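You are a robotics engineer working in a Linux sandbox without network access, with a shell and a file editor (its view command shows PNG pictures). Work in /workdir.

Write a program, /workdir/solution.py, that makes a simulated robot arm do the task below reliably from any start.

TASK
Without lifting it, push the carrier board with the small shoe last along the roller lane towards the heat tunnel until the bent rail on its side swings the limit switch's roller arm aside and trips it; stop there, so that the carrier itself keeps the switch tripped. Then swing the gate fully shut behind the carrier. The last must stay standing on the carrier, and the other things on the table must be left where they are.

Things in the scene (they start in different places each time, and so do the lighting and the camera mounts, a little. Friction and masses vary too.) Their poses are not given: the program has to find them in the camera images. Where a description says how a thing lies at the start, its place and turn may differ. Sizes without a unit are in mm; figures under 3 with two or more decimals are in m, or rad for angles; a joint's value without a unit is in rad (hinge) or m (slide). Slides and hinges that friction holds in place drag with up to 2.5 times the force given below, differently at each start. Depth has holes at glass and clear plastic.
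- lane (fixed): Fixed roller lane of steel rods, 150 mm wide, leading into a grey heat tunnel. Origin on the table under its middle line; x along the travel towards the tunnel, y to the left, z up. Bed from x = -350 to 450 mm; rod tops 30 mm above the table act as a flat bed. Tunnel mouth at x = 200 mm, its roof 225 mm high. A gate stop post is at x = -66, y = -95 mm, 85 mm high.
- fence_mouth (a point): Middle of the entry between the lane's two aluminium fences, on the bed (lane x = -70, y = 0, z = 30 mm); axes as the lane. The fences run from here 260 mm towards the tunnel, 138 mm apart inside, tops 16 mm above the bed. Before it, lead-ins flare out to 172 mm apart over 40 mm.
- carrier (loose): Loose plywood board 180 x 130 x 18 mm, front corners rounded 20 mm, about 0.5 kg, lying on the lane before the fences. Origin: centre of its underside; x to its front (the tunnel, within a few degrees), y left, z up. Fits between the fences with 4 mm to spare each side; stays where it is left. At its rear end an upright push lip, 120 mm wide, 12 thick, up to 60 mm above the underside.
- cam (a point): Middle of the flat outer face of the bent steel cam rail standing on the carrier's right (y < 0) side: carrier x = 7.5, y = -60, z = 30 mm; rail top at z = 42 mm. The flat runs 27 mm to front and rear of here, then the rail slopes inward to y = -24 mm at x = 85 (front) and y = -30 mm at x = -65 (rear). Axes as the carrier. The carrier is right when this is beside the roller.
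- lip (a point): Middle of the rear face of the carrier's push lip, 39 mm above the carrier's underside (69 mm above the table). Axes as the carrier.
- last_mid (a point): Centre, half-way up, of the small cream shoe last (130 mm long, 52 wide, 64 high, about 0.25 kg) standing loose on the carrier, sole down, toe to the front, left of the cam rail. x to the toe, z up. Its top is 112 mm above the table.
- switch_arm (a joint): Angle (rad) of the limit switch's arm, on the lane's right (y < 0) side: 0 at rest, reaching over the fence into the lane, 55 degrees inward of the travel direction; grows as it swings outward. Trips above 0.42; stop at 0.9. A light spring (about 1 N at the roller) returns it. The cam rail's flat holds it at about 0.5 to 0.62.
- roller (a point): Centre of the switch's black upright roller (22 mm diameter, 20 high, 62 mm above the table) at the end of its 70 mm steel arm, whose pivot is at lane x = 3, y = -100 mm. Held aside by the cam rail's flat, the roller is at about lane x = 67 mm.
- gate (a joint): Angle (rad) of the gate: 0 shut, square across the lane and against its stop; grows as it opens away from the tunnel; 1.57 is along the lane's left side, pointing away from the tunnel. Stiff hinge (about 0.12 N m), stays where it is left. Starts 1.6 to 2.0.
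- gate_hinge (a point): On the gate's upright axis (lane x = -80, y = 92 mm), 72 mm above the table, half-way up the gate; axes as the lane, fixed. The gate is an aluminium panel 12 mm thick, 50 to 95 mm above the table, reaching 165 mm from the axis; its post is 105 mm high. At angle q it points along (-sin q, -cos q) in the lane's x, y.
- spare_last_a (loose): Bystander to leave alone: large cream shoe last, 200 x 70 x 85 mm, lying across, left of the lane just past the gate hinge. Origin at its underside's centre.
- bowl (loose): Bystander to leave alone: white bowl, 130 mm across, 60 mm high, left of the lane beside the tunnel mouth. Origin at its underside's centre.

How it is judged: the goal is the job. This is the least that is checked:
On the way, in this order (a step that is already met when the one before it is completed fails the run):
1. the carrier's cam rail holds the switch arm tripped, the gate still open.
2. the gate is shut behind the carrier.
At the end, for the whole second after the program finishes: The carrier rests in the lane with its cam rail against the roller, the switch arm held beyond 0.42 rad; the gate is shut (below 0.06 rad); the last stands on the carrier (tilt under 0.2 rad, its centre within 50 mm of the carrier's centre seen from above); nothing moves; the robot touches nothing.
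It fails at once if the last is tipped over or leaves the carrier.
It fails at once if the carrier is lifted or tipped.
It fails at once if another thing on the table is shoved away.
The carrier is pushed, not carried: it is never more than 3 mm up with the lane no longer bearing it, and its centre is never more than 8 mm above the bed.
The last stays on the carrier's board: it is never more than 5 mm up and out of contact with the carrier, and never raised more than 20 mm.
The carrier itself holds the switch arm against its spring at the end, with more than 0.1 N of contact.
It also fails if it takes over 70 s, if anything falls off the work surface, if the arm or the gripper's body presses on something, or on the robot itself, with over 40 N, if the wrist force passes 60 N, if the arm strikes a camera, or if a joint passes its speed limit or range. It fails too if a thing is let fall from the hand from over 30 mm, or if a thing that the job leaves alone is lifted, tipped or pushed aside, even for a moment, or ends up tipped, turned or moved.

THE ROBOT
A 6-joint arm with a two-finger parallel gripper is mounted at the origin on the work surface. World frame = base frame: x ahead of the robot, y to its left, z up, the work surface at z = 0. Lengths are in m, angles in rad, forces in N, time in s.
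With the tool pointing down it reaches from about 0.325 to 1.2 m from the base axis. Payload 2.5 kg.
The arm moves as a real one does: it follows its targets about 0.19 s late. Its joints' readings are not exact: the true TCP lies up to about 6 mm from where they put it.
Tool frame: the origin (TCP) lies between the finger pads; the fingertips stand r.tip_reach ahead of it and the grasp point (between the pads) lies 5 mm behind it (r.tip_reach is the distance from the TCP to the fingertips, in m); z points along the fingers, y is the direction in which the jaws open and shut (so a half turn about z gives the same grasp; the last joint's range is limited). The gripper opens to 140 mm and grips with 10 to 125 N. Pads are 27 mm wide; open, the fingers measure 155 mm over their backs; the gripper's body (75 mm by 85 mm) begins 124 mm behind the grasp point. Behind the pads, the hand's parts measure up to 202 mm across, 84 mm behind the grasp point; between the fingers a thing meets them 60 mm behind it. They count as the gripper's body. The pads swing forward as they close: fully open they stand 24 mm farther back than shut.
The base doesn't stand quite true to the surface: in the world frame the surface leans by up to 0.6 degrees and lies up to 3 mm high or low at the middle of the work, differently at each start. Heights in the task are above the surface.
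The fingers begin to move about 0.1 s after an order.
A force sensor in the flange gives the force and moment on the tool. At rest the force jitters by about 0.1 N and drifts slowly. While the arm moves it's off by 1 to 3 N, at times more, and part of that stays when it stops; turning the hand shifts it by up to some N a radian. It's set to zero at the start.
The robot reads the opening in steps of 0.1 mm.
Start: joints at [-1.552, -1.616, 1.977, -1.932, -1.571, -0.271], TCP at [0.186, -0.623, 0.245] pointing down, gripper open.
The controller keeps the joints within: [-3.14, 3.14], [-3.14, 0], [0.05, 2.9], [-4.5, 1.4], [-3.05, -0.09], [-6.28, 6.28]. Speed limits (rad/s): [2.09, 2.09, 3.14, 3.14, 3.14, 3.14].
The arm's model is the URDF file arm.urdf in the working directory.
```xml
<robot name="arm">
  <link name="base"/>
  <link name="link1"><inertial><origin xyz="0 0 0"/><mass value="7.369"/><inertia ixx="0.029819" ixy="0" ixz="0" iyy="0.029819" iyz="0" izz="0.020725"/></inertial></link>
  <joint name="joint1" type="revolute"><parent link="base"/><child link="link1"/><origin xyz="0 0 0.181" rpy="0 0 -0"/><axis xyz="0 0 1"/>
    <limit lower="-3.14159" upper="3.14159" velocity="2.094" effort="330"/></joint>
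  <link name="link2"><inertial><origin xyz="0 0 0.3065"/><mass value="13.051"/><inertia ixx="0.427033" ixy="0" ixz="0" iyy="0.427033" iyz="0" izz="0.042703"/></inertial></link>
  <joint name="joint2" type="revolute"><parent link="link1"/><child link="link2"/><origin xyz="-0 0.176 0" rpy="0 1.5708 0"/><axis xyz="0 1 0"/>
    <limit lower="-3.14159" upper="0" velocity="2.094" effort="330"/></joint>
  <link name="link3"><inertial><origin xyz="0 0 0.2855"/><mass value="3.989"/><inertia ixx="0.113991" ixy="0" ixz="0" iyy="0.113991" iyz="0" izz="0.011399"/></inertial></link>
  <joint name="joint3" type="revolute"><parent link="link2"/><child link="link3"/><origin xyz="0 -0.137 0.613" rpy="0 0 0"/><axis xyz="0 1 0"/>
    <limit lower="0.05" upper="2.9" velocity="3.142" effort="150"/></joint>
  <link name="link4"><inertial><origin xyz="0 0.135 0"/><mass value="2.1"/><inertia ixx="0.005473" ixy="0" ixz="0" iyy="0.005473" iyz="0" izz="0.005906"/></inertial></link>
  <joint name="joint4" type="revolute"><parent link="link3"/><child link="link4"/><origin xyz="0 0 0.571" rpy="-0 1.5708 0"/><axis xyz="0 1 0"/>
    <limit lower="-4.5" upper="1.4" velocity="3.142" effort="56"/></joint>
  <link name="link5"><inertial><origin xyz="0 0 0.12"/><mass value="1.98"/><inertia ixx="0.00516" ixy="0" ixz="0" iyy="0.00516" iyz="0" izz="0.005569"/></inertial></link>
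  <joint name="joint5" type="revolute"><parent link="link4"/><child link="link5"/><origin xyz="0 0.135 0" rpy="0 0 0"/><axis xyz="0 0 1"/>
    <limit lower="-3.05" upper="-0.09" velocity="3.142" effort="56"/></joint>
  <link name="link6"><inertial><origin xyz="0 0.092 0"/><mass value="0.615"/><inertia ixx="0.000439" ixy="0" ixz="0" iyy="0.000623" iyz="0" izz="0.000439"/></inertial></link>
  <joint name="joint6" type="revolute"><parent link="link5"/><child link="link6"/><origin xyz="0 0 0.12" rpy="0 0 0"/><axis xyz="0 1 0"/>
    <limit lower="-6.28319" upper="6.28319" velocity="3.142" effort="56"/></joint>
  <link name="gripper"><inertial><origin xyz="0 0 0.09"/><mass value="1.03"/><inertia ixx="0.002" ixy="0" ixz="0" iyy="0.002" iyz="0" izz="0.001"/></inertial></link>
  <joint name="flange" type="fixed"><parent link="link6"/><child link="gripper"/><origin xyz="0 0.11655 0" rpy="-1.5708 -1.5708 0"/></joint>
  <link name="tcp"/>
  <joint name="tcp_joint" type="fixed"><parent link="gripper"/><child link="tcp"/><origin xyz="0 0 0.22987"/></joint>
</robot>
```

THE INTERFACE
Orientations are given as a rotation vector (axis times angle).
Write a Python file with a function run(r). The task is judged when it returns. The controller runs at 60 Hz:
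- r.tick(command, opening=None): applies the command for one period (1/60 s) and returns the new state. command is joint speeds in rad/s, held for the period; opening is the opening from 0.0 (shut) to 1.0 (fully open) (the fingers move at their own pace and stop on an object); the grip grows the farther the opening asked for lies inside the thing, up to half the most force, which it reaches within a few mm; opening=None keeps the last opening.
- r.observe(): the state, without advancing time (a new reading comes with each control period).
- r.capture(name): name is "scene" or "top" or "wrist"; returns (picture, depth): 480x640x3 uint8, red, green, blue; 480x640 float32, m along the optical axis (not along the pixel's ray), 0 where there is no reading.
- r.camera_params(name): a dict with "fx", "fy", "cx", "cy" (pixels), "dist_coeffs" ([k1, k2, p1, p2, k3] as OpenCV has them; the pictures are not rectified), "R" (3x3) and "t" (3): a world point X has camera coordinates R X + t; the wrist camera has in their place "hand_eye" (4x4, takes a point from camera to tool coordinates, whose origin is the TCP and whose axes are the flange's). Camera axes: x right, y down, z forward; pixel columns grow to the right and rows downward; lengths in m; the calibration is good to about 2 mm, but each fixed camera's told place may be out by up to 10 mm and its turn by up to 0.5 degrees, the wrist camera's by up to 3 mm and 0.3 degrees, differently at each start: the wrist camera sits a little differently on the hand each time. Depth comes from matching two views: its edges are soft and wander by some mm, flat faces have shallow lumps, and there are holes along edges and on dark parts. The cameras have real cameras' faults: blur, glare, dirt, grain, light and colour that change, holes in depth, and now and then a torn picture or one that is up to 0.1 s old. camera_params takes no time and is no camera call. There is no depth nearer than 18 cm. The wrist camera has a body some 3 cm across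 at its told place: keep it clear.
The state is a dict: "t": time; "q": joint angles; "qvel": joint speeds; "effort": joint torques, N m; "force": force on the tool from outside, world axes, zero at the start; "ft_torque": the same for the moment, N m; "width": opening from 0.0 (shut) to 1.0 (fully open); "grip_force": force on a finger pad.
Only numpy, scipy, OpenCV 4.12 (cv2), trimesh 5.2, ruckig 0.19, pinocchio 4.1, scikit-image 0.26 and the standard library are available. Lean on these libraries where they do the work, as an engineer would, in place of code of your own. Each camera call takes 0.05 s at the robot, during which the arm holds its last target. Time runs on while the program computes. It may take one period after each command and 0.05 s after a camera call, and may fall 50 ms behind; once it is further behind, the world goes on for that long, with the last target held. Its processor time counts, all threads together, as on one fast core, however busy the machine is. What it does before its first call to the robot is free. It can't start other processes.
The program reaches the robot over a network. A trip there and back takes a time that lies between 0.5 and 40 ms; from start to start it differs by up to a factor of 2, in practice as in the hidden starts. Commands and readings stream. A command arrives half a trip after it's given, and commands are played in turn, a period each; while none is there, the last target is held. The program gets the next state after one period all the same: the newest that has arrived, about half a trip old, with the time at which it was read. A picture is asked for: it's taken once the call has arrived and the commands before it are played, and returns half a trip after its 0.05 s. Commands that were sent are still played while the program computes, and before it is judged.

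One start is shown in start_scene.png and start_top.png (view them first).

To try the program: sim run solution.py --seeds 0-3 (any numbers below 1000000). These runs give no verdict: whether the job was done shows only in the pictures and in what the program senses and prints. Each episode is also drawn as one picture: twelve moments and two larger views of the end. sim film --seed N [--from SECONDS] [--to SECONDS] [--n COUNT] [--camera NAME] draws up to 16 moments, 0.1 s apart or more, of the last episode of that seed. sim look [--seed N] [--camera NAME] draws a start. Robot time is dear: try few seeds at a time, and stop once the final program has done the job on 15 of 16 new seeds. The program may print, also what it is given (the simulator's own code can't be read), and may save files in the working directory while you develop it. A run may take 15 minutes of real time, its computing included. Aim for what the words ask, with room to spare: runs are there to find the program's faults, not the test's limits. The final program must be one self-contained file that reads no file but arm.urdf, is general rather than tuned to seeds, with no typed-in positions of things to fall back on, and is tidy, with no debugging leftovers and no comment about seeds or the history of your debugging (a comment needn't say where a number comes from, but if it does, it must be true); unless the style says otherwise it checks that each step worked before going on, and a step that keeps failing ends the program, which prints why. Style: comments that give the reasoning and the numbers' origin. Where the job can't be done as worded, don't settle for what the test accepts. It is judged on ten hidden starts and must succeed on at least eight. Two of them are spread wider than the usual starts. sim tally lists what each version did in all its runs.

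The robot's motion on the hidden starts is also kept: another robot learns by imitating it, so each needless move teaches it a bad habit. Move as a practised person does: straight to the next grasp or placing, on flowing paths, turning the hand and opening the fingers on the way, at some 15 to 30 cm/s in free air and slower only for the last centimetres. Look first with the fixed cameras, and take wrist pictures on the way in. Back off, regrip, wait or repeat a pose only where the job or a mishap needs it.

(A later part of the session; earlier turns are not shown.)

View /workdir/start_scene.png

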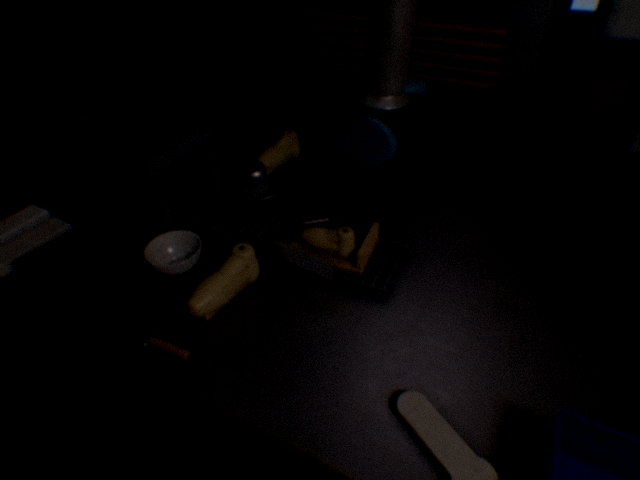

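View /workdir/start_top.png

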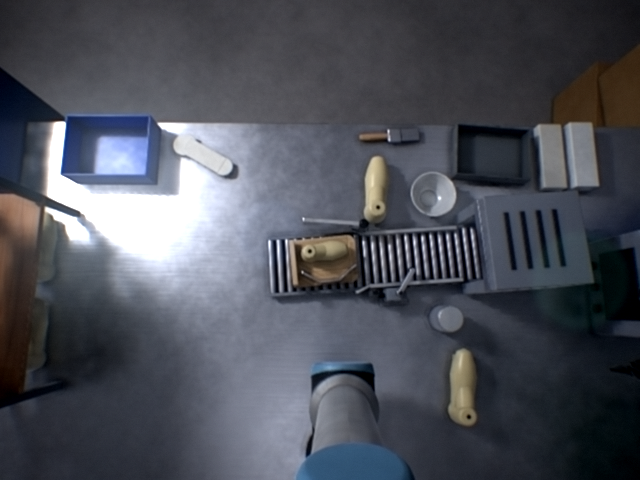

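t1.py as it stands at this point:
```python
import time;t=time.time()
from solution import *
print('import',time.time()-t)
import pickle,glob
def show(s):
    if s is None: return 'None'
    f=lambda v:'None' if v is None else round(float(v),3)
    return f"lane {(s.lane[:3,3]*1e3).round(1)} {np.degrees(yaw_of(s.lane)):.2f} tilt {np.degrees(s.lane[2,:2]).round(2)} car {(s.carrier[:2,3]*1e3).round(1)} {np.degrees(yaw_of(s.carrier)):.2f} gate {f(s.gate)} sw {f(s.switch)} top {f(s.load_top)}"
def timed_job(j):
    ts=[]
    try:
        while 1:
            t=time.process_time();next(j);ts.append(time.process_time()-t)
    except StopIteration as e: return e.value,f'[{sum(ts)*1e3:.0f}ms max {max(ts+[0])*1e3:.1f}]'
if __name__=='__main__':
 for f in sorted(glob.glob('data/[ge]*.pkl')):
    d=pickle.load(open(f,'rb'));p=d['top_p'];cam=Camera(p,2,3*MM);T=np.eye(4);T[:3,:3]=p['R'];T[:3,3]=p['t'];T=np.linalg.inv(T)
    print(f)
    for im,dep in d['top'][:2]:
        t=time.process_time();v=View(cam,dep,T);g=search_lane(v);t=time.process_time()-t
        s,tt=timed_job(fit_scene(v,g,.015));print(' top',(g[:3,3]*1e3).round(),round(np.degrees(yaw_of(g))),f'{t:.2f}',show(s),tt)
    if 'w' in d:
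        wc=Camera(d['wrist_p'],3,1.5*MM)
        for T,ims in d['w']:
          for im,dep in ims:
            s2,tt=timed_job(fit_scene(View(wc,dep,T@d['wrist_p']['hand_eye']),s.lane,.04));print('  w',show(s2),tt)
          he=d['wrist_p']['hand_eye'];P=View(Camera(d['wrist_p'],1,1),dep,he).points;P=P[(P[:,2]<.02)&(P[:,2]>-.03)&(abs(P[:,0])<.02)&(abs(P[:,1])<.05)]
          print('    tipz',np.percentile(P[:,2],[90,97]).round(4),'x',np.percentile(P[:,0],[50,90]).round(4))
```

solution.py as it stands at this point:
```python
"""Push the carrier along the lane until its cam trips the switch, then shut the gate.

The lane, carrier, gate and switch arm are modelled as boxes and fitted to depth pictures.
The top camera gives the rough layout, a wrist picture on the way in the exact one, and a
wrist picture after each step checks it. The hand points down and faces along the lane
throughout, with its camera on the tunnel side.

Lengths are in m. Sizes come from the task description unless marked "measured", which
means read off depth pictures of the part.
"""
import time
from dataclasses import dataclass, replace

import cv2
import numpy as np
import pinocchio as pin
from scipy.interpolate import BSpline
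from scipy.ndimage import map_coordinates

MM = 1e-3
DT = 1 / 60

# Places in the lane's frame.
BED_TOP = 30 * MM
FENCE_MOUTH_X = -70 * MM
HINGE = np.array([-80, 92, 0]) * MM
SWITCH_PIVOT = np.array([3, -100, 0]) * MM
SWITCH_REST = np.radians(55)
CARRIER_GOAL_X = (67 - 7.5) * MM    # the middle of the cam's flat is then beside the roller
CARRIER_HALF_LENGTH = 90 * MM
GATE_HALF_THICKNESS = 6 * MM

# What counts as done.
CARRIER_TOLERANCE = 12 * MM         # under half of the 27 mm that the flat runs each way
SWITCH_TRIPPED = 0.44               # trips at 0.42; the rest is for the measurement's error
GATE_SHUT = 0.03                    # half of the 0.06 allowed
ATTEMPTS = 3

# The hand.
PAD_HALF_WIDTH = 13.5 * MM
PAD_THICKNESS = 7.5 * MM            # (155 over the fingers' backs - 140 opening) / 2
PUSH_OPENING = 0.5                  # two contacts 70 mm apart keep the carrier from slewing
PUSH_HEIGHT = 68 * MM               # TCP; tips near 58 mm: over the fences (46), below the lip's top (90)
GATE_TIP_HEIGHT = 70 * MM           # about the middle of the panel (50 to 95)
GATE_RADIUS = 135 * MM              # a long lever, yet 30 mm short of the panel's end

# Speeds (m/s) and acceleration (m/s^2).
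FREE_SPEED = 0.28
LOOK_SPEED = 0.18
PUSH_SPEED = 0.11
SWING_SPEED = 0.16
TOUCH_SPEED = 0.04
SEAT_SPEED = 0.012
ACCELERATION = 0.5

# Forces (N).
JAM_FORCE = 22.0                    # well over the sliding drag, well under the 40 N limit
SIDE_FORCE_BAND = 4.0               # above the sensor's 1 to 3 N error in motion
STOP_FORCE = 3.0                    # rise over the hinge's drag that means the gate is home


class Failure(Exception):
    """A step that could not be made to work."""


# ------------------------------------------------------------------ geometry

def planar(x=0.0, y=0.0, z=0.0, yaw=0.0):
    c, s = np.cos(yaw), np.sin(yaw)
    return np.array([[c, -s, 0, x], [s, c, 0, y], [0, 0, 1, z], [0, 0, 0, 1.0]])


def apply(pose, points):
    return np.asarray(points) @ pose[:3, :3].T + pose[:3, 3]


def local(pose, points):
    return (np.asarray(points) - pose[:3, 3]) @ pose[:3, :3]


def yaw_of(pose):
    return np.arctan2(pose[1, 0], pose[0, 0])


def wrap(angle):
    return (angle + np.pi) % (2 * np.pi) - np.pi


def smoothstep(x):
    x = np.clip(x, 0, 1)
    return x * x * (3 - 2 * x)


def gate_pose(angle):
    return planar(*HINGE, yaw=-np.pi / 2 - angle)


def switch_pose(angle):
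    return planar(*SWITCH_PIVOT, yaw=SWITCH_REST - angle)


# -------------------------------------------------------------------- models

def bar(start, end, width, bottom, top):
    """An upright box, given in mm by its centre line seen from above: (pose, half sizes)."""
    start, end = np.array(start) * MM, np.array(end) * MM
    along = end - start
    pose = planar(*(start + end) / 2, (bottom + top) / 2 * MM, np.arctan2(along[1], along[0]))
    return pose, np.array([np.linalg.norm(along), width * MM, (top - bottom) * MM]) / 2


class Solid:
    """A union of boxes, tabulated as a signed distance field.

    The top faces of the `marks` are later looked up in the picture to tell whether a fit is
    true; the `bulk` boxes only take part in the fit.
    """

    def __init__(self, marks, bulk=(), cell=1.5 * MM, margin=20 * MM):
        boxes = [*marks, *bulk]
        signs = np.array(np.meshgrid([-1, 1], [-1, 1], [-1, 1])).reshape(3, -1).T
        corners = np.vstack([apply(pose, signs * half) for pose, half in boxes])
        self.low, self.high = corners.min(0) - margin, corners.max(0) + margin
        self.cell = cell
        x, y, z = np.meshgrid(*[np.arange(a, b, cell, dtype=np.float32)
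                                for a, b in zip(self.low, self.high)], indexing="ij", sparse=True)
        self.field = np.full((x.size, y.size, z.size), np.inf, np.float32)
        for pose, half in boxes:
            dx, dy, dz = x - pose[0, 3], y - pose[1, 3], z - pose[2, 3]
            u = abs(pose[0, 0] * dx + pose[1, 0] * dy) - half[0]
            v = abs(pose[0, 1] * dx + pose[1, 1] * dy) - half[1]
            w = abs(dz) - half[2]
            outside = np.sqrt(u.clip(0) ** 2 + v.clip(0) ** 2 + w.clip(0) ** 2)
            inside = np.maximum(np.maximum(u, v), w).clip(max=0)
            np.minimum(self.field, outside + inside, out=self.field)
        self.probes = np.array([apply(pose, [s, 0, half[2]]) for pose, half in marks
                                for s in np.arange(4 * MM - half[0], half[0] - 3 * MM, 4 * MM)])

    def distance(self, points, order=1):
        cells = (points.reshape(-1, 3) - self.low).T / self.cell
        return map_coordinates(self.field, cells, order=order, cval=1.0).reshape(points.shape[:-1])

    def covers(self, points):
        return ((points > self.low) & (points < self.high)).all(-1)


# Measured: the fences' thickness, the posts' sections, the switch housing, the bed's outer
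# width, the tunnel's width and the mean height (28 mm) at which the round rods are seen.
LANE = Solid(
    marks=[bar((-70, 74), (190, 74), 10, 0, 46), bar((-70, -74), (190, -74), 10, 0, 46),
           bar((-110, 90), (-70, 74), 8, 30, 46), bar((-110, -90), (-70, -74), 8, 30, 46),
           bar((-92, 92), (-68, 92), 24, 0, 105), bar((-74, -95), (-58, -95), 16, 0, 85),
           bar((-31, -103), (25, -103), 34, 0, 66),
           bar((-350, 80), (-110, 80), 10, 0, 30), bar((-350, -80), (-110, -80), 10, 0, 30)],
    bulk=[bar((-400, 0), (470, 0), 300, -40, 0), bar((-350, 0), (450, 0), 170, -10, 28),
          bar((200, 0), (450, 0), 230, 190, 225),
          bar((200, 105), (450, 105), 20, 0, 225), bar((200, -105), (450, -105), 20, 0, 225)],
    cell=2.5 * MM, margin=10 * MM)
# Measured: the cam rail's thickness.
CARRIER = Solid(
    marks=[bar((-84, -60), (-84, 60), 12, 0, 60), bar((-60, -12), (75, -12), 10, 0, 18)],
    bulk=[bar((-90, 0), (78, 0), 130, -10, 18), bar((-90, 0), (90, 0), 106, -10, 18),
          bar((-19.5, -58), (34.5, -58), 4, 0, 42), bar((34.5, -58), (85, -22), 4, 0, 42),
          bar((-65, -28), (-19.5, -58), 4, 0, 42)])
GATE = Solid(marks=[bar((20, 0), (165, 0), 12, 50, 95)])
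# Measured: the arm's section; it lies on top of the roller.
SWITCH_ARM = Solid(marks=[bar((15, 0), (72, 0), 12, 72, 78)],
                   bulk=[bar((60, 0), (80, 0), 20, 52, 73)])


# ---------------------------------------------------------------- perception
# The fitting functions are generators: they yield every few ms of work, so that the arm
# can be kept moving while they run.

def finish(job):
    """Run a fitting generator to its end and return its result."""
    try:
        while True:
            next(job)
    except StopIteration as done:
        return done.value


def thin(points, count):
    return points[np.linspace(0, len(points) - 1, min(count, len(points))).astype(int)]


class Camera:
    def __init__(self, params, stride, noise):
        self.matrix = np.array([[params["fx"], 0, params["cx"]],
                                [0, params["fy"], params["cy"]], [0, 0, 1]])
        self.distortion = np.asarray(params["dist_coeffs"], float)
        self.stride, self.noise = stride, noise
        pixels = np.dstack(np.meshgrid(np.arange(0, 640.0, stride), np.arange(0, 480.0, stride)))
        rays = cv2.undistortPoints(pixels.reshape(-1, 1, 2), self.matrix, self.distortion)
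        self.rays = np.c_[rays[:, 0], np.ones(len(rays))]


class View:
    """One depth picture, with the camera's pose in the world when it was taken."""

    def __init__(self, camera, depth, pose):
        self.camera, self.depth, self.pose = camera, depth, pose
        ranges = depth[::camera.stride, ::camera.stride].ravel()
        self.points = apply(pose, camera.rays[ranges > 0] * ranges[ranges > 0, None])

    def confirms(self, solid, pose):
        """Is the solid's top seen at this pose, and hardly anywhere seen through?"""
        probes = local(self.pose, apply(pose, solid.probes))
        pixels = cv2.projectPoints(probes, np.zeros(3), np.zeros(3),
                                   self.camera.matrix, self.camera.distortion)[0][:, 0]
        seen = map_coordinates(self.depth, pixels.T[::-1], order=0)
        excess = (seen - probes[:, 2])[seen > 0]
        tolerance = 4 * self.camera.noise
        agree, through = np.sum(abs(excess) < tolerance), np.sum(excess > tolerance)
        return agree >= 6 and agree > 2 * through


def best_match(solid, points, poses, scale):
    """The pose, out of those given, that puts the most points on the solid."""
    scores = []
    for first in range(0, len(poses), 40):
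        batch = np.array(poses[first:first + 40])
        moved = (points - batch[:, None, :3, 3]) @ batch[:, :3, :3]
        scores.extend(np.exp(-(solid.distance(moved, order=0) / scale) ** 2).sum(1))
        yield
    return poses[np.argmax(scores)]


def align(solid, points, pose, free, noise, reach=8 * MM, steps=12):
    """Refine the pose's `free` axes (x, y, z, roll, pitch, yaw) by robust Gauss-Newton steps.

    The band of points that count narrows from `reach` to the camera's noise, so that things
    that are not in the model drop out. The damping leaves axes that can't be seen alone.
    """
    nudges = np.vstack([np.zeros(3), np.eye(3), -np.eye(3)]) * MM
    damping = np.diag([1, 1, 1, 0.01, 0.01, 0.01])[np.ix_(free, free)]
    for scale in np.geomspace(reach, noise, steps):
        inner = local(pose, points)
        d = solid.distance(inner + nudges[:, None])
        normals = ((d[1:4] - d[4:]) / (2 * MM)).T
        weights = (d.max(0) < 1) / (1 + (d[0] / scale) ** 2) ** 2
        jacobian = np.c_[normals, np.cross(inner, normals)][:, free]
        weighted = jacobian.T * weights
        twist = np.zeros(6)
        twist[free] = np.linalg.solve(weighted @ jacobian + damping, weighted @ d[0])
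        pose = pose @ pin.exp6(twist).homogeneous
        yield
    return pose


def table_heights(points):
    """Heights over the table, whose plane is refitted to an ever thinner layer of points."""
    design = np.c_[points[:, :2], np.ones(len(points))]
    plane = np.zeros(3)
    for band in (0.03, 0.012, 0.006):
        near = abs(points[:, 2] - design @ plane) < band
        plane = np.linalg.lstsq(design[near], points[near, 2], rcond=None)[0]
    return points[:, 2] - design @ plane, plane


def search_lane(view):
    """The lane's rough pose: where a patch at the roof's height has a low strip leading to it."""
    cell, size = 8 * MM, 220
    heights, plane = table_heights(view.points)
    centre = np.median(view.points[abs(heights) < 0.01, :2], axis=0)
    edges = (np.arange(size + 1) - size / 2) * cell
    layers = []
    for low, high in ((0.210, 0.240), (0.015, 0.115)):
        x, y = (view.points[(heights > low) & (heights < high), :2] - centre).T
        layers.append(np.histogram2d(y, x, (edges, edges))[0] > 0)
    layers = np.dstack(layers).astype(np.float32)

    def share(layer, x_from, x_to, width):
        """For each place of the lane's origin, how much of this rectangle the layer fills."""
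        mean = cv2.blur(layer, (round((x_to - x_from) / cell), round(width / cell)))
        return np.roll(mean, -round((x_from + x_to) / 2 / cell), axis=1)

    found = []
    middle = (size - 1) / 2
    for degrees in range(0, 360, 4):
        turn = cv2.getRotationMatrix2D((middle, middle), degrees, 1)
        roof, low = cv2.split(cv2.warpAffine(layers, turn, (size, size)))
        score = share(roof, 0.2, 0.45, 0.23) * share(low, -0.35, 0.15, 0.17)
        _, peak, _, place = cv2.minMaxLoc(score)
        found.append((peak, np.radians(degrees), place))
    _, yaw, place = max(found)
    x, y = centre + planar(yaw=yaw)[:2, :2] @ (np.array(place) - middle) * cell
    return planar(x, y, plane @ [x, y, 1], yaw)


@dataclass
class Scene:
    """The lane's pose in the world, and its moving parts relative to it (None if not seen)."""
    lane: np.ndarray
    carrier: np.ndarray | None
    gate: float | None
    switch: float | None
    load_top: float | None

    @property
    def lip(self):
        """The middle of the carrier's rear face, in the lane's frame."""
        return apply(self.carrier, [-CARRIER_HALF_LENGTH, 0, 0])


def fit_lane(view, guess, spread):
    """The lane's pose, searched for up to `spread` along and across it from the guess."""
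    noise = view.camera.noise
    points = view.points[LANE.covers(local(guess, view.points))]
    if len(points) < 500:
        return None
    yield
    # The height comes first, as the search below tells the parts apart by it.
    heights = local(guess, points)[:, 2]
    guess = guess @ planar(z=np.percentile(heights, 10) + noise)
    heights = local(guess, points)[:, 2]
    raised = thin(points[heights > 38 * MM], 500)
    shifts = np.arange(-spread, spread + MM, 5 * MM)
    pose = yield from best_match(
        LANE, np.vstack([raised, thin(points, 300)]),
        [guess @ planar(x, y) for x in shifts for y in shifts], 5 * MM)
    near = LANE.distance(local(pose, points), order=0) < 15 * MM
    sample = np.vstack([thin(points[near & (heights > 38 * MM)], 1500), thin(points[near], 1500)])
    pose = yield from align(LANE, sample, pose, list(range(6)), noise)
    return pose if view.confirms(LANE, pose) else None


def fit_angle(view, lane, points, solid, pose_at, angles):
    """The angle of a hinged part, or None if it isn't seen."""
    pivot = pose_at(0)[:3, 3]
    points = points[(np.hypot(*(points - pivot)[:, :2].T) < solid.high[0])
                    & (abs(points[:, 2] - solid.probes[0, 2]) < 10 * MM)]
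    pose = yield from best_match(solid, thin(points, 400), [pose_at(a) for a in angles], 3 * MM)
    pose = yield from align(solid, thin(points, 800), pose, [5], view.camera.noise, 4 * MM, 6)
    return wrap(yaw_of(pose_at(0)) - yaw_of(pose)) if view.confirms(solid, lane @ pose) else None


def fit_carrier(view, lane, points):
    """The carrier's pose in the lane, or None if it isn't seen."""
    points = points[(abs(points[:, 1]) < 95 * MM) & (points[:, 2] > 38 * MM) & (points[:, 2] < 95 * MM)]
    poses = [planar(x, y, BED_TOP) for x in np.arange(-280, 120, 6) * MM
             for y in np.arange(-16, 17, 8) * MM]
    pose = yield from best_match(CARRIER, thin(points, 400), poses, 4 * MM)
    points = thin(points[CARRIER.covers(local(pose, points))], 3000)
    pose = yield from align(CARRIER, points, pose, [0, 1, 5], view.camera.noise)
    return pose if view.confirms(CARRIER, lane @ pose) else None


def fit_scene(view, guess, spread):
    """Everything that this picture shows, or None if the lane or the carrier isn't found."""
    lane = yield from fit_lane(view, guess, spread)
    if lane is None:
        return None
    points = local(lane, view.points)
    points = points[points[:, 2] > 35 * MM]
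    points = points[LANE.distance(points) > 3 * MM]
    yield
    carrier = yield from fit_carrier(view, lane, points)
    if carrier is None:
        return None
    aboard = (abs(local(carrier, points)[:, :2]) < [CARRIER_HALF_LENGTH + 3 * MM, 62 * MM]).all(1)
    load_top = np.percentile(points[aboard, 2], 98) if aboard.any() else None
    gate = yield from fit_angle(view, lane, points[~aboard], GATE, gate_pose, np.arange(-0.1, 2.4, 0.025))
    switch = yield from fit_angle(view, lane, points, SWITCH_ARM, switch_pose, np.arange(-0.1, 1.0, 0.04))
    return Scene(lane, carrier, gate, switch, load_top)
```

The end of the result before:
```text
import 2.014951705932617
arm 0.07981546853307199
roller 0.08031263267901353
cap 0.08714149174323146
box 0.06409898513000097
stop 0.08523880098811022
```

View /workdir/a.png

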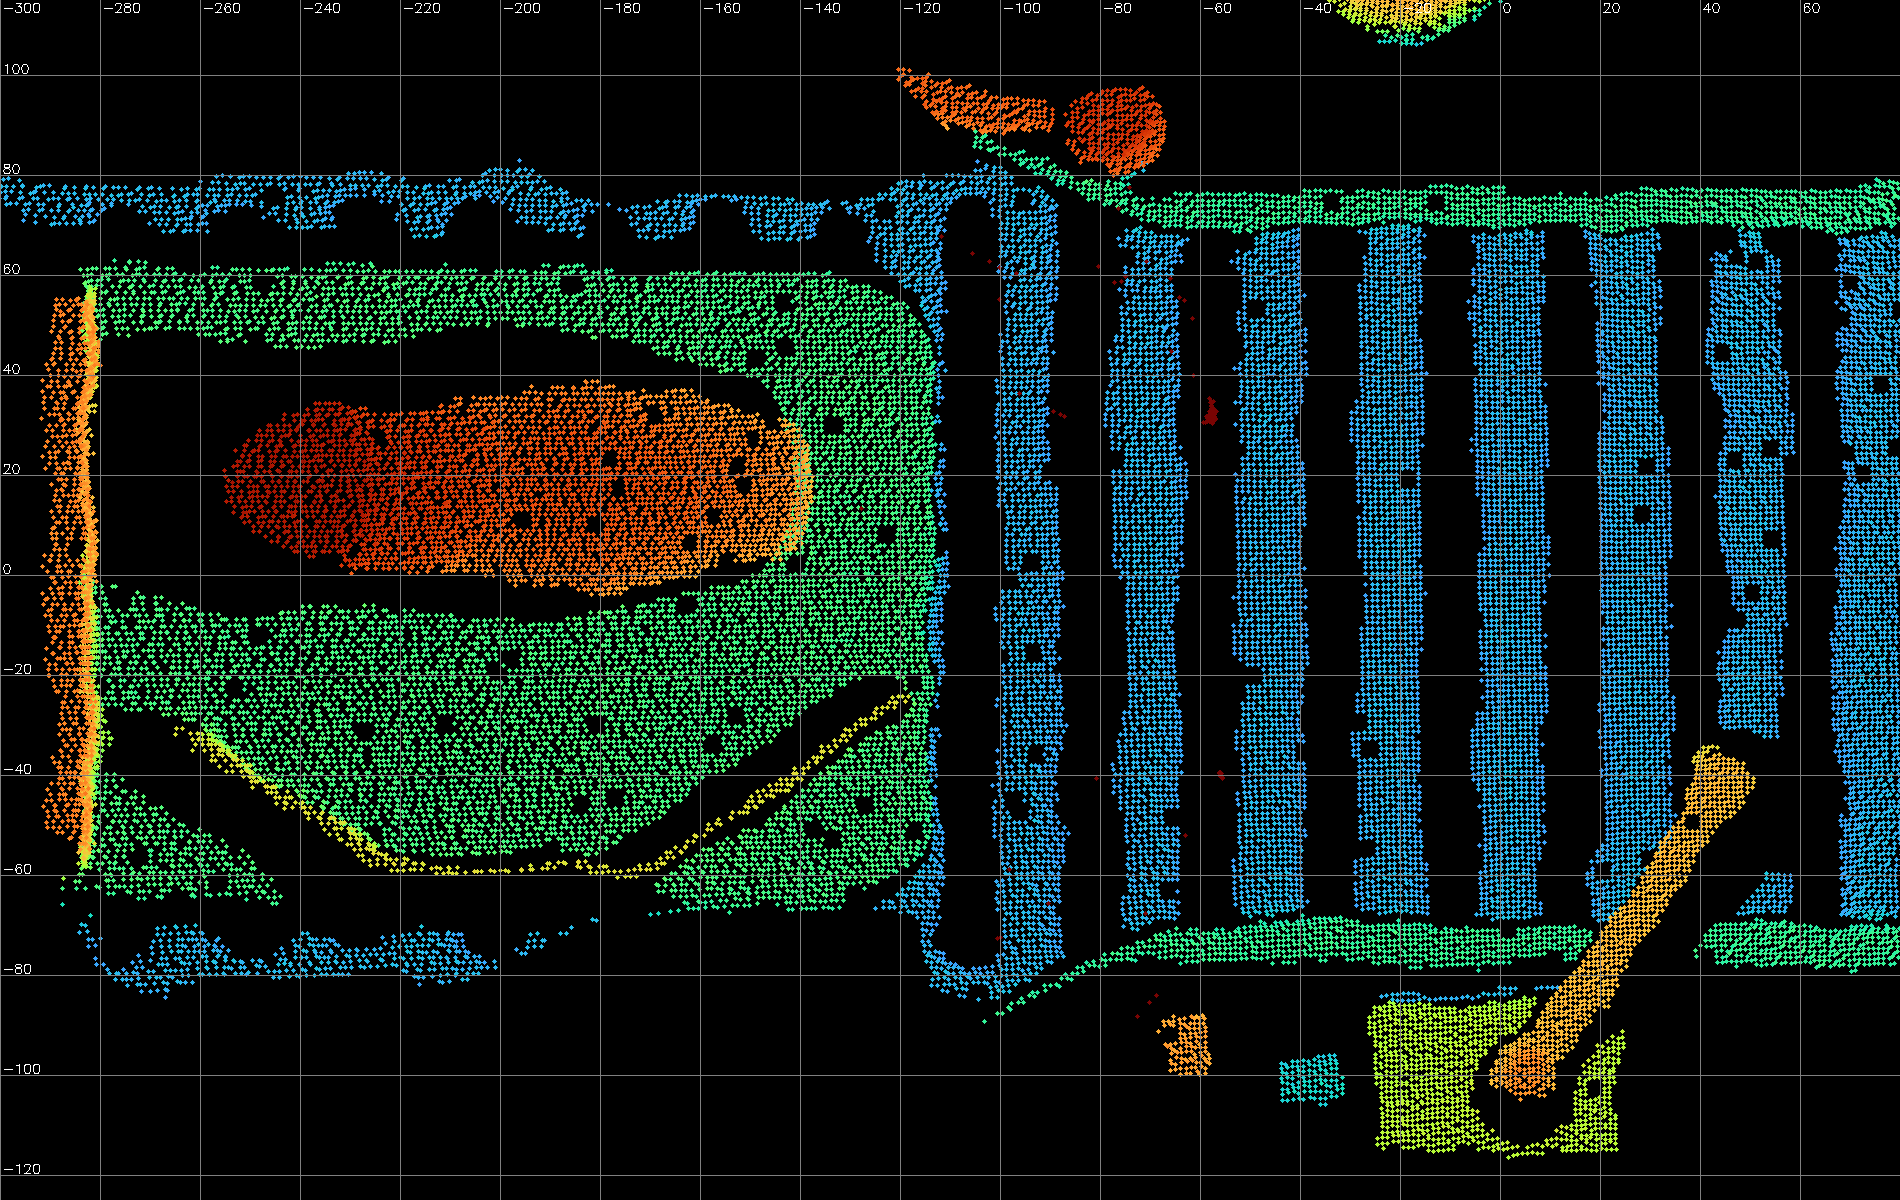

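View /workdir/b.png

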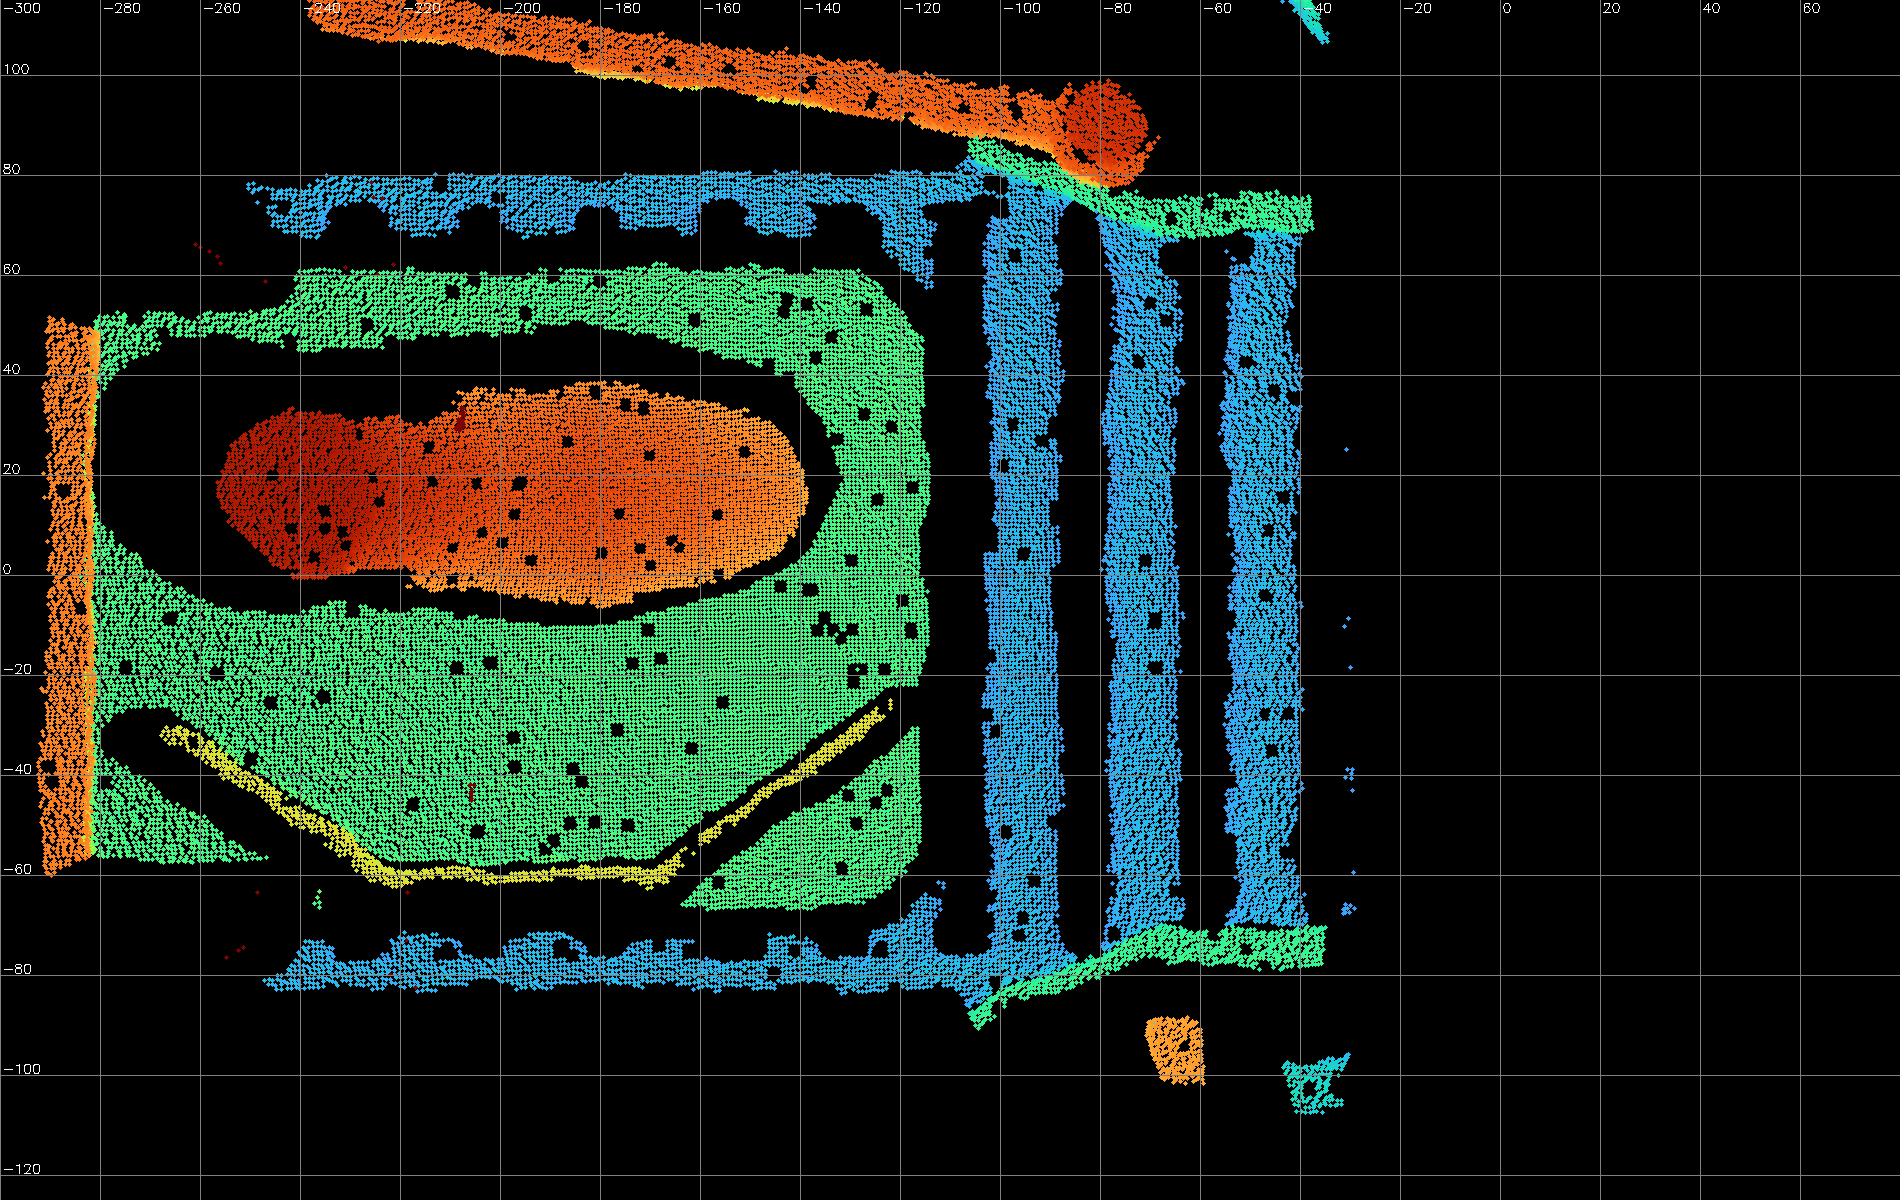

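```bash
cd /workdir; cat > edit.py <<'E'
s=open('solution.py').read()
head=s[:s.index('# -------------------------------------------------------------------- models')]
head=head.replace("are modelled as boxes and fitted to depth pictures.","are found by their flat tops in depth pictures.")
new='''# -------------------------------------------------------------------- models

class Outline:
    """A part as seen from above: its flat tops, as one distance map for each height.

    A top is given in mm as (height above the table, start, end, width), start and end being
    the ends of its centre line. The `marks` are later looked up in the picture to tell whether
    a fit is true; the `bulk` tops, which other things may hide, only take part in the fit.
    """
    CELL = 0.5 * MM
    MARGIN = 30 * MM
    INSET = 2.5 * MM    # blur rounds off about 2 mm of every edge; a smaller model sits centred

    def __init__(self, marks, bulk=()):
        tops = [(h * MM, np.array(a) * MM, np.array(b) * MM, w * MM) for h, a, b, w in [*marks, *bulk]]
        self.heights = np.unique([h for h, *_ in tops])
        ends = np.array([end for _, a, b, _ in tops for end in (a, b)])
        border = max(w for *_, w in tops) / 2 + self.MARGIN
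        self.low = ends.min(0) - border
        grid = np.dstack(np.meshgrid(*[np.arange(a, b, self.CELL) for a, b in
                                       zip(self.low, ends.max(0) + border)], indexing="ij"))
        self.maps = np.ones((len(self.heights), *grid.shape[:2]), np.float32)
        probes = []
        for index, (height, start, end, width) in enumerate(tops):
            length = np.linalg.norm(end - start)
            along = (end - start) / length
            offsets = abs((grid - (start + end) / 2) @ np.c_[along, [-along[1], along[0]]])
            half = (np.array([length, width]) / 2 - self.INSET).clip(0)
            layer = self.maps[np.searchsorted(self.heights, height)]
            np.minimum(layer, np.linalg.norm((offsets - half).clip(0), axis=-1), out=layer)
            if index < len(marks):
                probes += [[*(start + s * along), height]
                           for s in np.arange(4 * MM, length - 3 * MM, 3 * MM)]
        self.probes = np.array(probes)

    def layer(self, points):
        return abs(points[..., 2:] - self.heights).argmin(-1)

    def at_its_heights(self, points, tolerance):
        return abs(points[:, 2] - self.heights[self.layer(points)]) < tolerance

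    def distance(self, points, order=1):
        """How far each point lies sideways of the tops that are nearest to it in height."""
        flat = points.reshape(-1, 3)
        cells = np.vstack([self.layer(flat), (flat[:, :2] - self.low).T / self.CELL])
        return map_coordinates(self.maps, cells, order=order, cval=1.0).reshape(points.shape[:-1])


# Measured: the fences' thickness, the posts' sections, the switch housing, the side rails
# and the roof's size.
LANE = Outline(
    marks=[(46, (-70, 74), (190, 74), 10), (46, (-70, -74), (190, -74), 10),
           (46, (-110, 90), (-70, 73), 8), (46, (-110, -90), (-70, -73), 8),
           (105, (-91, 92), (-69, 92), 22), (85, (-74, -95), (-58, -95), 16),
           (64, (-30, -101), (24, -101), 34),
           (30, (-350, 79), (-110, 79), 8), (30, (-350, -79), (-110, -79), 8)],
    bulk=[(30, (-350, 0), (450, 0), 166), (225, (200, 0), (450, 0), 230)])
# The board's second rectangle stands for its rounded front. Measured: the cam rail's thickness.
CARRIER = Outline(
    marks=[(90, (-84, -60), (-84, 60), 12), (48, (-60, -15), (60, -15), 10)],
    bulk=[(48, (-90, 0), (82, 0), 130), (48, (-90, 0), (90, 0), 114),
          (72, (-22, -58), (37, -58), 4), (72, (32, -60), (85, -22), 4),
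          (72, (-66, -27), (-17, -60), 4)])
GATE = Outline(marks=[(95, (20, 0), (165, 0), 12)])
# Measured: the arm's width and height; it lies on top of the roller.
SWITCH_ARM = Outline(marks=[(80, (15, 0), (78, 0), 10)])


# ---------------------------------------------------------------- perception
# The fitting functions are generators: they yield every few ms of work, so that the arm
# can be kept moving while they run.

def finish(job):
    """Run a fitting generator to its end and return its result."""
    try:
        while True:
            next(job)
    except StopIteration as done:
        return done.value


def thin(points, count):
    return points[np.linspace(0, len(points) - 1, min(count, len(points))).astype(int)]


class Camera:
    """Lens data. Every second pixel is used; `noise` is the size of the depth's errors."""

    def __init__(self, params, noise):
        self.matrix = np.array([[params["fx"], 0, params["cx"]],
                                [0, params["fy"], params["cy"]], [0, 0, 1]])
        self.distortion = np.asarray(params["dist_coeffs"], float)
        self.noise = noise
        pixels = np.dstack(np.meshgrid(np.arange(0, 640.0, 2), np.arange(0, 480.0, 2)))
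        rays = cv2.undistortPoints(pixels.reshape(-1, 1, 2), self.matrix, self.distortion)
        self.rays = np.dstack([rays.reshape(pixels.shape), np.ones(pixels.shape[:2])])


class View:
    """One depth picture, with the camera's pose in the world when it was taken."""

    def __init__(self, camera, depth, pose):
        self.camera, self.depth, self.pose = camera, depth, pose

    def flat_points(self):
        """World points on roughly level surfaces; this drops walls and the smears at edges."""
        ranges = np.ascontiguousarray(self.depth[::2, ::2])
        heights = ranges * (self.camera.rays @ self.pose[2, :3]).astype(np.float32)
        rise = np.hypot(cv2.Sobel(heights, -1, 1, 0), cv2.Sobel(heights, -1, 0, 1)) / 8
        run = 2 * ranges / self.camera.matrix[0, 0]
        flat = rise < 1.5 * run
        return apply(self.pose, self.camera.rays[flat] * ranges[flat, None])

    def confirms(self, outline, pose):
        """Are the part's marks seen at this pose, and mostly not seen through?"""
        probes = local(self.pose, apply(pose, outline.probes))
        pixels = cv2.projectPoints(probes, np.zeros(3), np.zeros(3),
                                   self.camera.matrix, self.camera.distortion)[0][:, 0]
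        seen = map_coordinates(self.depth, pixels.T[::-1], order=0)
        excess = (seen - probes[:, 2])[seen > 0]
        tolerance = 4 * self.camera.noise
        agree, through = np.sum(abs(excess) < tolerance), np.sum(excess > tolerance)
        return agree >= 6 and agree > 2 * through


def best_match(outline, points, poses, scale):
    """The pose, out of those given, that puts the most points on the outline."""
    scores = []
    for first in range(0, len(poses), 30):
        batch = np.array(poses[first:first + 30])
        moved = (points - batch[:, None, :3, 3]) @ batch[:, :3, :3]
        scores.extend(np.exp(-(outline.distance(moved, order=0) / scale) ** 2).sum(1))
        yield
    return poses[np.argmax(scores)]


def align(outline, points, pose, reach, noise, hinged=False):
    """Refine a planar pose (only its turn, if hinged) by robust Gauss-Newton steps.

    The band of points that count narrows from `reach` to about the camera's noise, so that
    other things drop out. The damping leaves a direction alone if nothing seen fixes it.
    """
    free = slice(2 if hinged else 0, 3)
    nudges = np.array([[1, 0, 0], [0, 1, 0], [-1, 0, 0], [0, -1, 0]])[:, None] * outline.CELL
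    for scale in np.geomspace(reach, 1.5 * noise, 8):
        inner = local(pose, points)
        gaps = outline.distance(inner)
        outside = (gaps > 0) & (gaps < 3 * scale)
        inner, gaps = inner[outside], gaps[outside]
        d = outline.distance(inner + nudges)
        nx, ny = (d[:2] - d[2:]) / (2 * outline.CELL)
        jacobian = np.c_[nx, ny, inner[:, 0] * ny - inner[:, 1] * nx][:, free]
        weighted = jacobian.T * (1 - (gaps / (3 * scale)) ** 2) ** 2
        step = np.zeros(3)
        step[free] = np.linalg.solve(weighted @ jacobian + np.diag([1, 1, 0.003])[free, free],
                                     weighted @ gaps)
        pose = pose @ planar(step[0], step[1], yaw=step[2])
        yield
    return pose


def fit_table(points, noise):
    """A frame on the table, whose plane is refitted to an ever thinner layer of the lowest points."""
    points = thin(points[abs(points[:, 2]) < 0.06], 3000)
    if len(points) < 100:
        return None
    design = np.c_[points[:, :2], np.ones(len(points))]
    plane = np.array([0, 0, np.percentile(points[:, 2], 15)])
    for band in (6, 4, 2, 2):
        near = abs(points[:, 2] - design @ plane) < band * noise
        plane = np.linalg.lstsq(design[near], points[near, 2], rcond=None)[0]
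    table = planar(z=plane[2])
    table[:3, :3] = pin.exp3(np.array([plane[1], -plane[0], 0]))
    return table


def search_lane(points):
    """The lane's rough pose: where a patch at the roof's height has a low strip leading to it."""
    cell, size = 8 * MM, 220
    centre = np.median(points[abs(points[:, 2]) < 0.01, :2], axis=0)
    edges = (np.arange(size + 1) - size / 2) * cell
    layers = []
    for low, high in ((0.210, 0.240), (0.015, 0.115)):
        x, y = (points[(points[:, 2] > low) & (points[:, 2] < high), :2] - centre).T
        layers.append(np.histogram2d(y, x, (edges, edges))[0] > 0)
    layers = np.dstack(layers).astype(np.float32)

    def share(layer, x_from, x_to, width):
        """For each place of the lane's origin, how much of this rectangle the layer fills."""
        mean = cv2.blur(layer, (round((x_to - x_from) / cell), round(width / cell)))
        return np.roll(mean, -round((x_from + x_to) / 2 / cell), axis=1)

    found = []
    middle = (size - 1) / 2
    for degrees in range(0, 360, 3):
        turn = cv2.getRotationMatrix2D((middle, middle), degrees, 1)
        roof, low = cv2.split(cv2.warpAffine(layers, turn, (size, size)))
        score = share(roof, 0.2, 0.45, 0.23) * share(low, -0.35, 0.15, 0.17)
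        _, peak, _, place = cv2.minMaxLoc(score)
        found.append((peak, np.radians(degrees), place))
    _, yaw, place = max(found)
    return planar(*centre + planar(yaw=yaw)[:2, :2] @ (np.array(place) - middle) * cell, yaw=yaw)


@dataclass
class Scene:
    """The lane's pose in the world, and its moving parts relative to it (None if not seen)."""
    lane: np.ndarray
    carrier: np.ndarray
    gate: float | None
    switch: float | None
    load_top: float

    @property
    def lip(self):
        """The middle of the carrier's rear face, in the lane's frame."""
        return apply(self.carrier, [-CARRIER_HALF_LENGTH, 0, 0])


def fit_angle(view, lane, points, outline, pose_at, angles):
    """The angle of a hinged part, or None if it isn't seen."""
    noise = view.camera.noise
    points = thin(points[outline.at_its_heights(points, 2.5 * noise)], 1000)
    pose = yield from best_match(outline, thin(points, 400), [pose_at(a) for a in angles], 3 * MM)
    pose = yield from align(outline, points, pose, 3 * MM, noise, hinged=True)
    return wrap(yaw_of(pose_at(0)) - yaw_of(pose)) if view.confirms(outline, lane @ pose) else None


def fit_scene(view, guess=None):
    """Everything that this picture shows, or None if the lane or the carrier isn't found.

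    With a guess of the lane's pose, the search goes 40 mm each way from it: the top camera
    may be out by 20 mm, and a late picture from a moving hand by as much again.
    """
    noise = view.camera.noise
    points = view.flat_points()
    yield
    table = fit_table(points, noise)
    if table is None:
        return None
    points = local(table, points)
    if guess is None:
        lane = search_lane(points)
    else:
        lane = planar(*local(table, guess[:3, 3])[:2], yaw=yaw_of(guess))
    points = points[(points[:, 2] > 0.02) & (points[:, 2] < 0.24)]
    points = points[abs(local(lane, points)[:, 1]) < 0.22]
    yield
    fixed = points[LANE.at_its_heights(points, 2.5 * noise)]
    fixed = np.vstack([thin(fixed[fixed[:, 2] < 0.038], 2000), thin(fixed[fixed[:, 2] > 0.038], 4000)])
    shifts = np.arange(-40, 41, 5) * MM
    lane = yield from best_match(LANE, thin(fixed, 600),
                                 [lane @ planar(x, y) for x in shifts for y in shifts], 4 * MM)
    lane = yield from align(LANE, fixed, lane, 5 * MM, noise)

    loose = points[CARRIER.at_its_heights(points, 2.5 * noise)]
    loose = local(lane, thin(loose[abs(local(lane, loose)[:, 1]) < 0.09], 5000))
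    poses = [planar(x, y) for x in np.arange(-280, 120, 6) * MM for y in np.arange(-16, 17, 8) * MM]
    carrier = yield from best_match(CARRIER, thin(loose, 500), poses, 4 * MM)
    carrier = yield from align(CARRIER, loose[LANE.distance(loose) > 3 * MM], carrier, 5 * MM, noise)

    # The board and the fences are nearly level with each other and may touch, so the lane is
    # fitted once more without the board's points, and then the carrier without the fences'.
    carrier, loose = lane @ carrier, apply(lane, loose)
    board = (abs(fixed[:, 2] - 0.048) < 0.01) & (CARRIER.distance(local(carrier, fixed)) < 3 * MM)
    lane = yield from align(LANE, fixed[~board], lane, 3 * MM, noise)
    fence = (loose[:, 2] < 0.058) & (LANE.distance(local(lane, loose)) < 3 * MM)
    carrier = yield from align(CARRIER, loose[~fence], carrier, 3 * MM, noise)
    if not (view.confirms(LANE, table @ lane) and view.confirms(CARRIER, table @ carrier)):
        return None

    # The last is what stands on the board ahead of the lip; it is as high as the gate in places.
    points = points[(points[:, 2] > 0.06) & (points[:, 2] < 0.13)]
    aboard = (abs(local(carrier, points)[:, :2]) < [0.075, 0.060]).all(1)
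    load_top = np.percentile(np.append(points[aboard, 2], 0), 95)
    points, carrier, lane = local(lane, points), np.linalg.inv(lane) @ carrier, table @ lane
    yield
    gate = yield from fit_angle(view, lane, points[~aboard], GATE, gate_pose, np.arange(-0.1, 2.4, 0.025))
    switch = yield from fit_angle(view, lane, points[points[:, 1] < -0.03], SWITCH_ARM, switch_pose,
                                  np.arange(-0.1, 1.0, 0.04))
    return Scene(lane, carrier, gate, switch, load_top)
'''
open('solution.py','w').write(head+new)
E
python edit.py
python - <<'E'
s=open('/workdir/t1.py').read()
s=s.replace("Camera(p,2,3*MM)","Camera(p,3*MM)").replace("g=search_lane(v);","").replace("fit_scene(v,g,.015)","fit_scene(v)").replace("(g[:3,3]*1e3).round(),round(np.degrees(yaw_of(g))),f'{t:.2f}',","").replace("d['wrist_p'],3,1.5*MM","d['wrist_p'],1.5*MM").replace(",s.lane,.04)",",s.lane)").replace("d['top'][:2]","d['top']")
s='\n'.join(l for l in s.split('\n') if 'tipz' not in l and 'he=d' not in l).replace("import pickle,glob","import pickle,glob;np.set_printoptions(suppress=True)")
open('/workdir/t1.py','w').write(s)
E
OMP_NUM_THREADS=1 python t1.py
```

```text
import 2.6007449626922607
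data/e51533.pkl
 top lane [540.5  16.4   4.5] -104.13 tilt [-0.4  -0.15] car [-188.8    9.5] 1.43 gate 1.902 sw -0.008 top 0.11 [299ms max 163.3]
 top lane [541.4  16.4   4.2] -104.00 tilt [-0.37 -0.19] car [-188.2    8.4] 1.74 gate 1.929 sw 0.04 top 0.114 [320ms max 180.4]
 top lane [541.   20.7   4.3] -104.12 tilt [-0.4 -0.2] car [-182.7    9.2] 4.36 gate 1.956 sw 0.034 top 0.112 [314ms max 178.6]
  w lane [534.8  13.7   2.1] -104.61 tilt [-0.21 -0.13] car [-187.5    7.4] 2.58 gate None sw 0.015 top 0.113 [145ms max 7.4]
  w lane [534.7  13.7   2. ] -104.48 tilt [-0.21 -0.12] car [-187.4    8.1] 2.27 gate None sw 0.006 top 0.112 [148ms max 8.2]
  w lane [534.4  13.1   2. ] -104.48 tilt [-0.21 -0.11] car [-145.3   11.4] 3.77 gate 1.941 sw -0.004 top 0.099 [154ms max 8.4]
  w lane [534.4  13.1   2. ] -104.55 tilt [-0.19 -0.12] car [-144.1   12.3] 5.98 gate 1.94 sw -0.002 top 0.099 [152ms max 8.2]
  w lane [533.9  15.4   2.2] -104.88 tilt [-0.14 -0.07] car [-187.2    7.7] 1.90 gate 1.927 sw None top 0.113 [153ms max 7.7]
  w lane [534.3  15.1   2.3] -104.62 tilt [-0.15 -0.07] car [-187.2    8. ] 1.56 gate 1.932 sw None top 0.113 [152ms max 7.7]
  w lane [544.8  61.    2.7] -104.66 tilt [-0.1  -0.02] car [-141.1    7.5] 2.38 gate None sw None top 0.113 [137ms max 8.2]
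  w lane [544.   61.2   2.6] -104.81 tilt [-0.12 -0.02] car [-141.1    8. ] 2.54 gate None sw None top 0.113 [140ms max 8.0]
  w lane [555.2  84.5   2.7] -104.16 tilt [-0.05 -0.52] car [-111.3    7.3] 2.24 gate None sw None top 0.113 [145ms max 7.7]
  w None [134ms max 7.5]
  w None [61ms max 6.0]
  w None [66ms max 6.4]
data/e77251.pkl
 top lane [484.7  83.4  -4.6] -77.09 tilt [-0.54 -0.47] car [-196.5   -1.3] -0.24 gate None sw None top 0.114 [305ms max 178.0]
 top lane [483.9  82.2  -4.6] -76.61 tilt [-0.53 -0.47] car [-197.5    2.1] 0.01 gate None sw 0.048 top 0.113 [307ms max 175.4]
 top lane [486.3  78.5  -4.7] -76.94 tilt [-0.53 -0.46] car [-202.2    0.4] -0.38 gate 1.723 sw 0.029 top 0.113 [307ms max 177.2]
  w lane [492.7  63.1   0.1] -77.96 tilt [-0.09 -0.72] car [-202.7    0.4] -0.91 gate 1.671 sw -0.007 top 0.113 [146ms max 7.3]
  w lane [493.   62.9   0.1] -77.98 tilt [-0.11 -0.72] car [-202.8    0.1] -0.74 gate 1.66 sw -0.008 top 0.113 [151ms max 7.4]
  w lane [493.3  62.9   0. ] -77.99 tilt [-0.1  -0.72] car [-203.2    0.4] -0.88 gate 1.75 sw 0.003 top 0.099 [154ms max 8.4]
  w lane [493.3  63.1   0. ] -77.95 tilt [-0.11 -0.72] car [-203.     0.7] -1.13 gate None sw 0.004 top 0.099 [151ms max 8.6]
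  w lane [491.7  64.7   0.3] -78.10 tilt [-0.   -0.68] car [-201.5   -0.6] -0.29 gate 1.716 sw None top 0.113 [153ms max 8.6]
  w lane [491.8  64.9   0.2] -78.02 tilt [-0.02 -0.69] car [-201.2   -0.3] -0.43 gate 1.715 sw None top 0.113 [154ms max 7.6]
  w lane [480.3 118.2   0.4] -77.86 tilt [ 0.05 -0.64] car [-148.    -0.6] -0.35 gate None sw None top 0.113 [135ms max 7.0]
  w lane [480.  118.1   0.4] -77.85 tilt [ 0.04 -0.65] car [-147.9   -0.3] -0.30 gate None sw None top 0.113 [136ms max 6.9]
  w lane [490.   61.8   0.8] -77.83 tilt [ 0.13 -0.81] car [-201.3   -0.3] -0.58 gate 1.726 sw None top 0.113 [141ms max 7.6]
  w lane [492.1  59.4   0.8] -77.50 tilt [ 0.14 -0.8 ] car [-204.    -0.4] -0.64 gate 1.72 sw None top 0.113 [138ms max 7.7]
  w None [63ms max 7.1]
  w None [62ms max 6.2]
data/g38747.pkl
 top lane [509.4 -90.2   0.2] -101.63 tilt [-0.55  0.24] car [-189.9    4.3] -3.58 gate None sw 0.056 top 0.112 [305ms max 176.7]
 top lane [509.6 -89.9   0.3] -101.61 tilt [-0.53  0.23] car [-190.1    6. ] -3.68 gate 1.763 sw 0.108 top 0.111 [312ms max 178.5]
 top lane [508.4 -93.3   0.2] -101.37 tilt [-0.54  0.25] car [-193.5    8. ] -3.73 gate 1.774 sw -0.013 top 0.112 [320ms max 181.4]
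data/g51533.pkl
 top lane [540.5  16.4   4.5] -104.13 tilt [-0.4  -0.15] car [-188.8    9.5] 1.43 gate 1.902 sw -0.008 top 0.11 [221ms max 114.2]
 top lane [541.4  16.4   4.2] -104.00 tilt [-0.37 -0.19] car [-188.2    8.4] 1.74 gate 1.929 sw 0.04 top 0.114 [227ms max 125.9]
 top lane [541.   20.7   4.3] -104.12 tilt [-0.4 -0.2] car [-182.7    9.2] 4.36 gate 1.956 sw 0.034 top 0.112 [291ms max 135.3]
data/g56529.pkl
 top lane [ 512.9 -141.4    4. ] -87.77 tilt [0.16 0.5 ] car [-207.9   -1.1] 0.66 gate 1.744 sw 0.061 top 0.112 [325ms max 179.3]
 top lane [ 512.6 -141.8    4.3] -87.53 tilt [0.16 0.51] car [-209.4    3.9] -1.51 gate 1.769 sw -0.023 top 0.113 [325ms max 178.8]
 top lane [ 512.7 -142.2    4.2] -87.78 tilt [0.17 0.47] car [-208.4   -0.3] -1.92 gate 1.757 sw 0.02 top 0.112 [328ms max 181.9]
data/g58914.pkl
 top lane [507.1 -12.2   0.6] -96.17 tilt [-0.51 -0.09] car [-210.7    0.3] -2.64 gate 1.75 sw -0.025 top 0.113 [272ms max 167.1]
 top lane [508.2 -10.4   0.6] -96.46 tilt [-0.52 -0.09] car [-206.3   -2. ] -3.18 gate 1.752 sw 0.013 top 0.111 [229ms max 130.6]
 top lane [507.6  -9.9   0.7] -96.11 tilt [-0.5 -0.1] car [-207.9   -1.5] -1.09 gate 1.75 sw -0.018 top 0.112 [209ms max 119.7]
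data/g61792.pkl
 top lane [ 539.9 -111.1   -6.6] -102.27 tilt [ 0.18 -0.43] car [-192.1   -1.2] -1.99 gate 1.75 sw None top 0.11 [247ms max 131.6]
 top lane [ 540.7 -106.7   -6.8] -102.28 tilt [ 0.17 -0.43] car [-183.8   -3.1] -1.44 gate 1.776 sw 0.191 top 0.111 [254ms max 136.7]
 top lane [ 538.6 -114.6   -6.6] -102.22 tilt [ 0.16 -0.41] car [-192.    -3.3] -1.26 gate 1.767 sw None top 0.108 [238ms max 139.0]
data/g77251.pkl
 top lane [484.7  83.4  -4.6] -77.09 tilt [-0.54 -0.47] car [-196.5   -1.3] -0.24 gate None sw None top 0.114 [310ms max 168.1]
 top lane [483.9  82.2  -4.6] -76.61 tilt [-0.53 -0.47] car [-197.5    2.1] 0.01 gate None sw 0.048 top 0.113 [300ms max 167.6]
 top lane [486.3  78.5  -4.7] -76.94 tilt [-0.53 -0.46] car [-202.2    0.4] -0.38 gate 1.723 sw 0.029 top 0.113 [302ms max 165.7]
```

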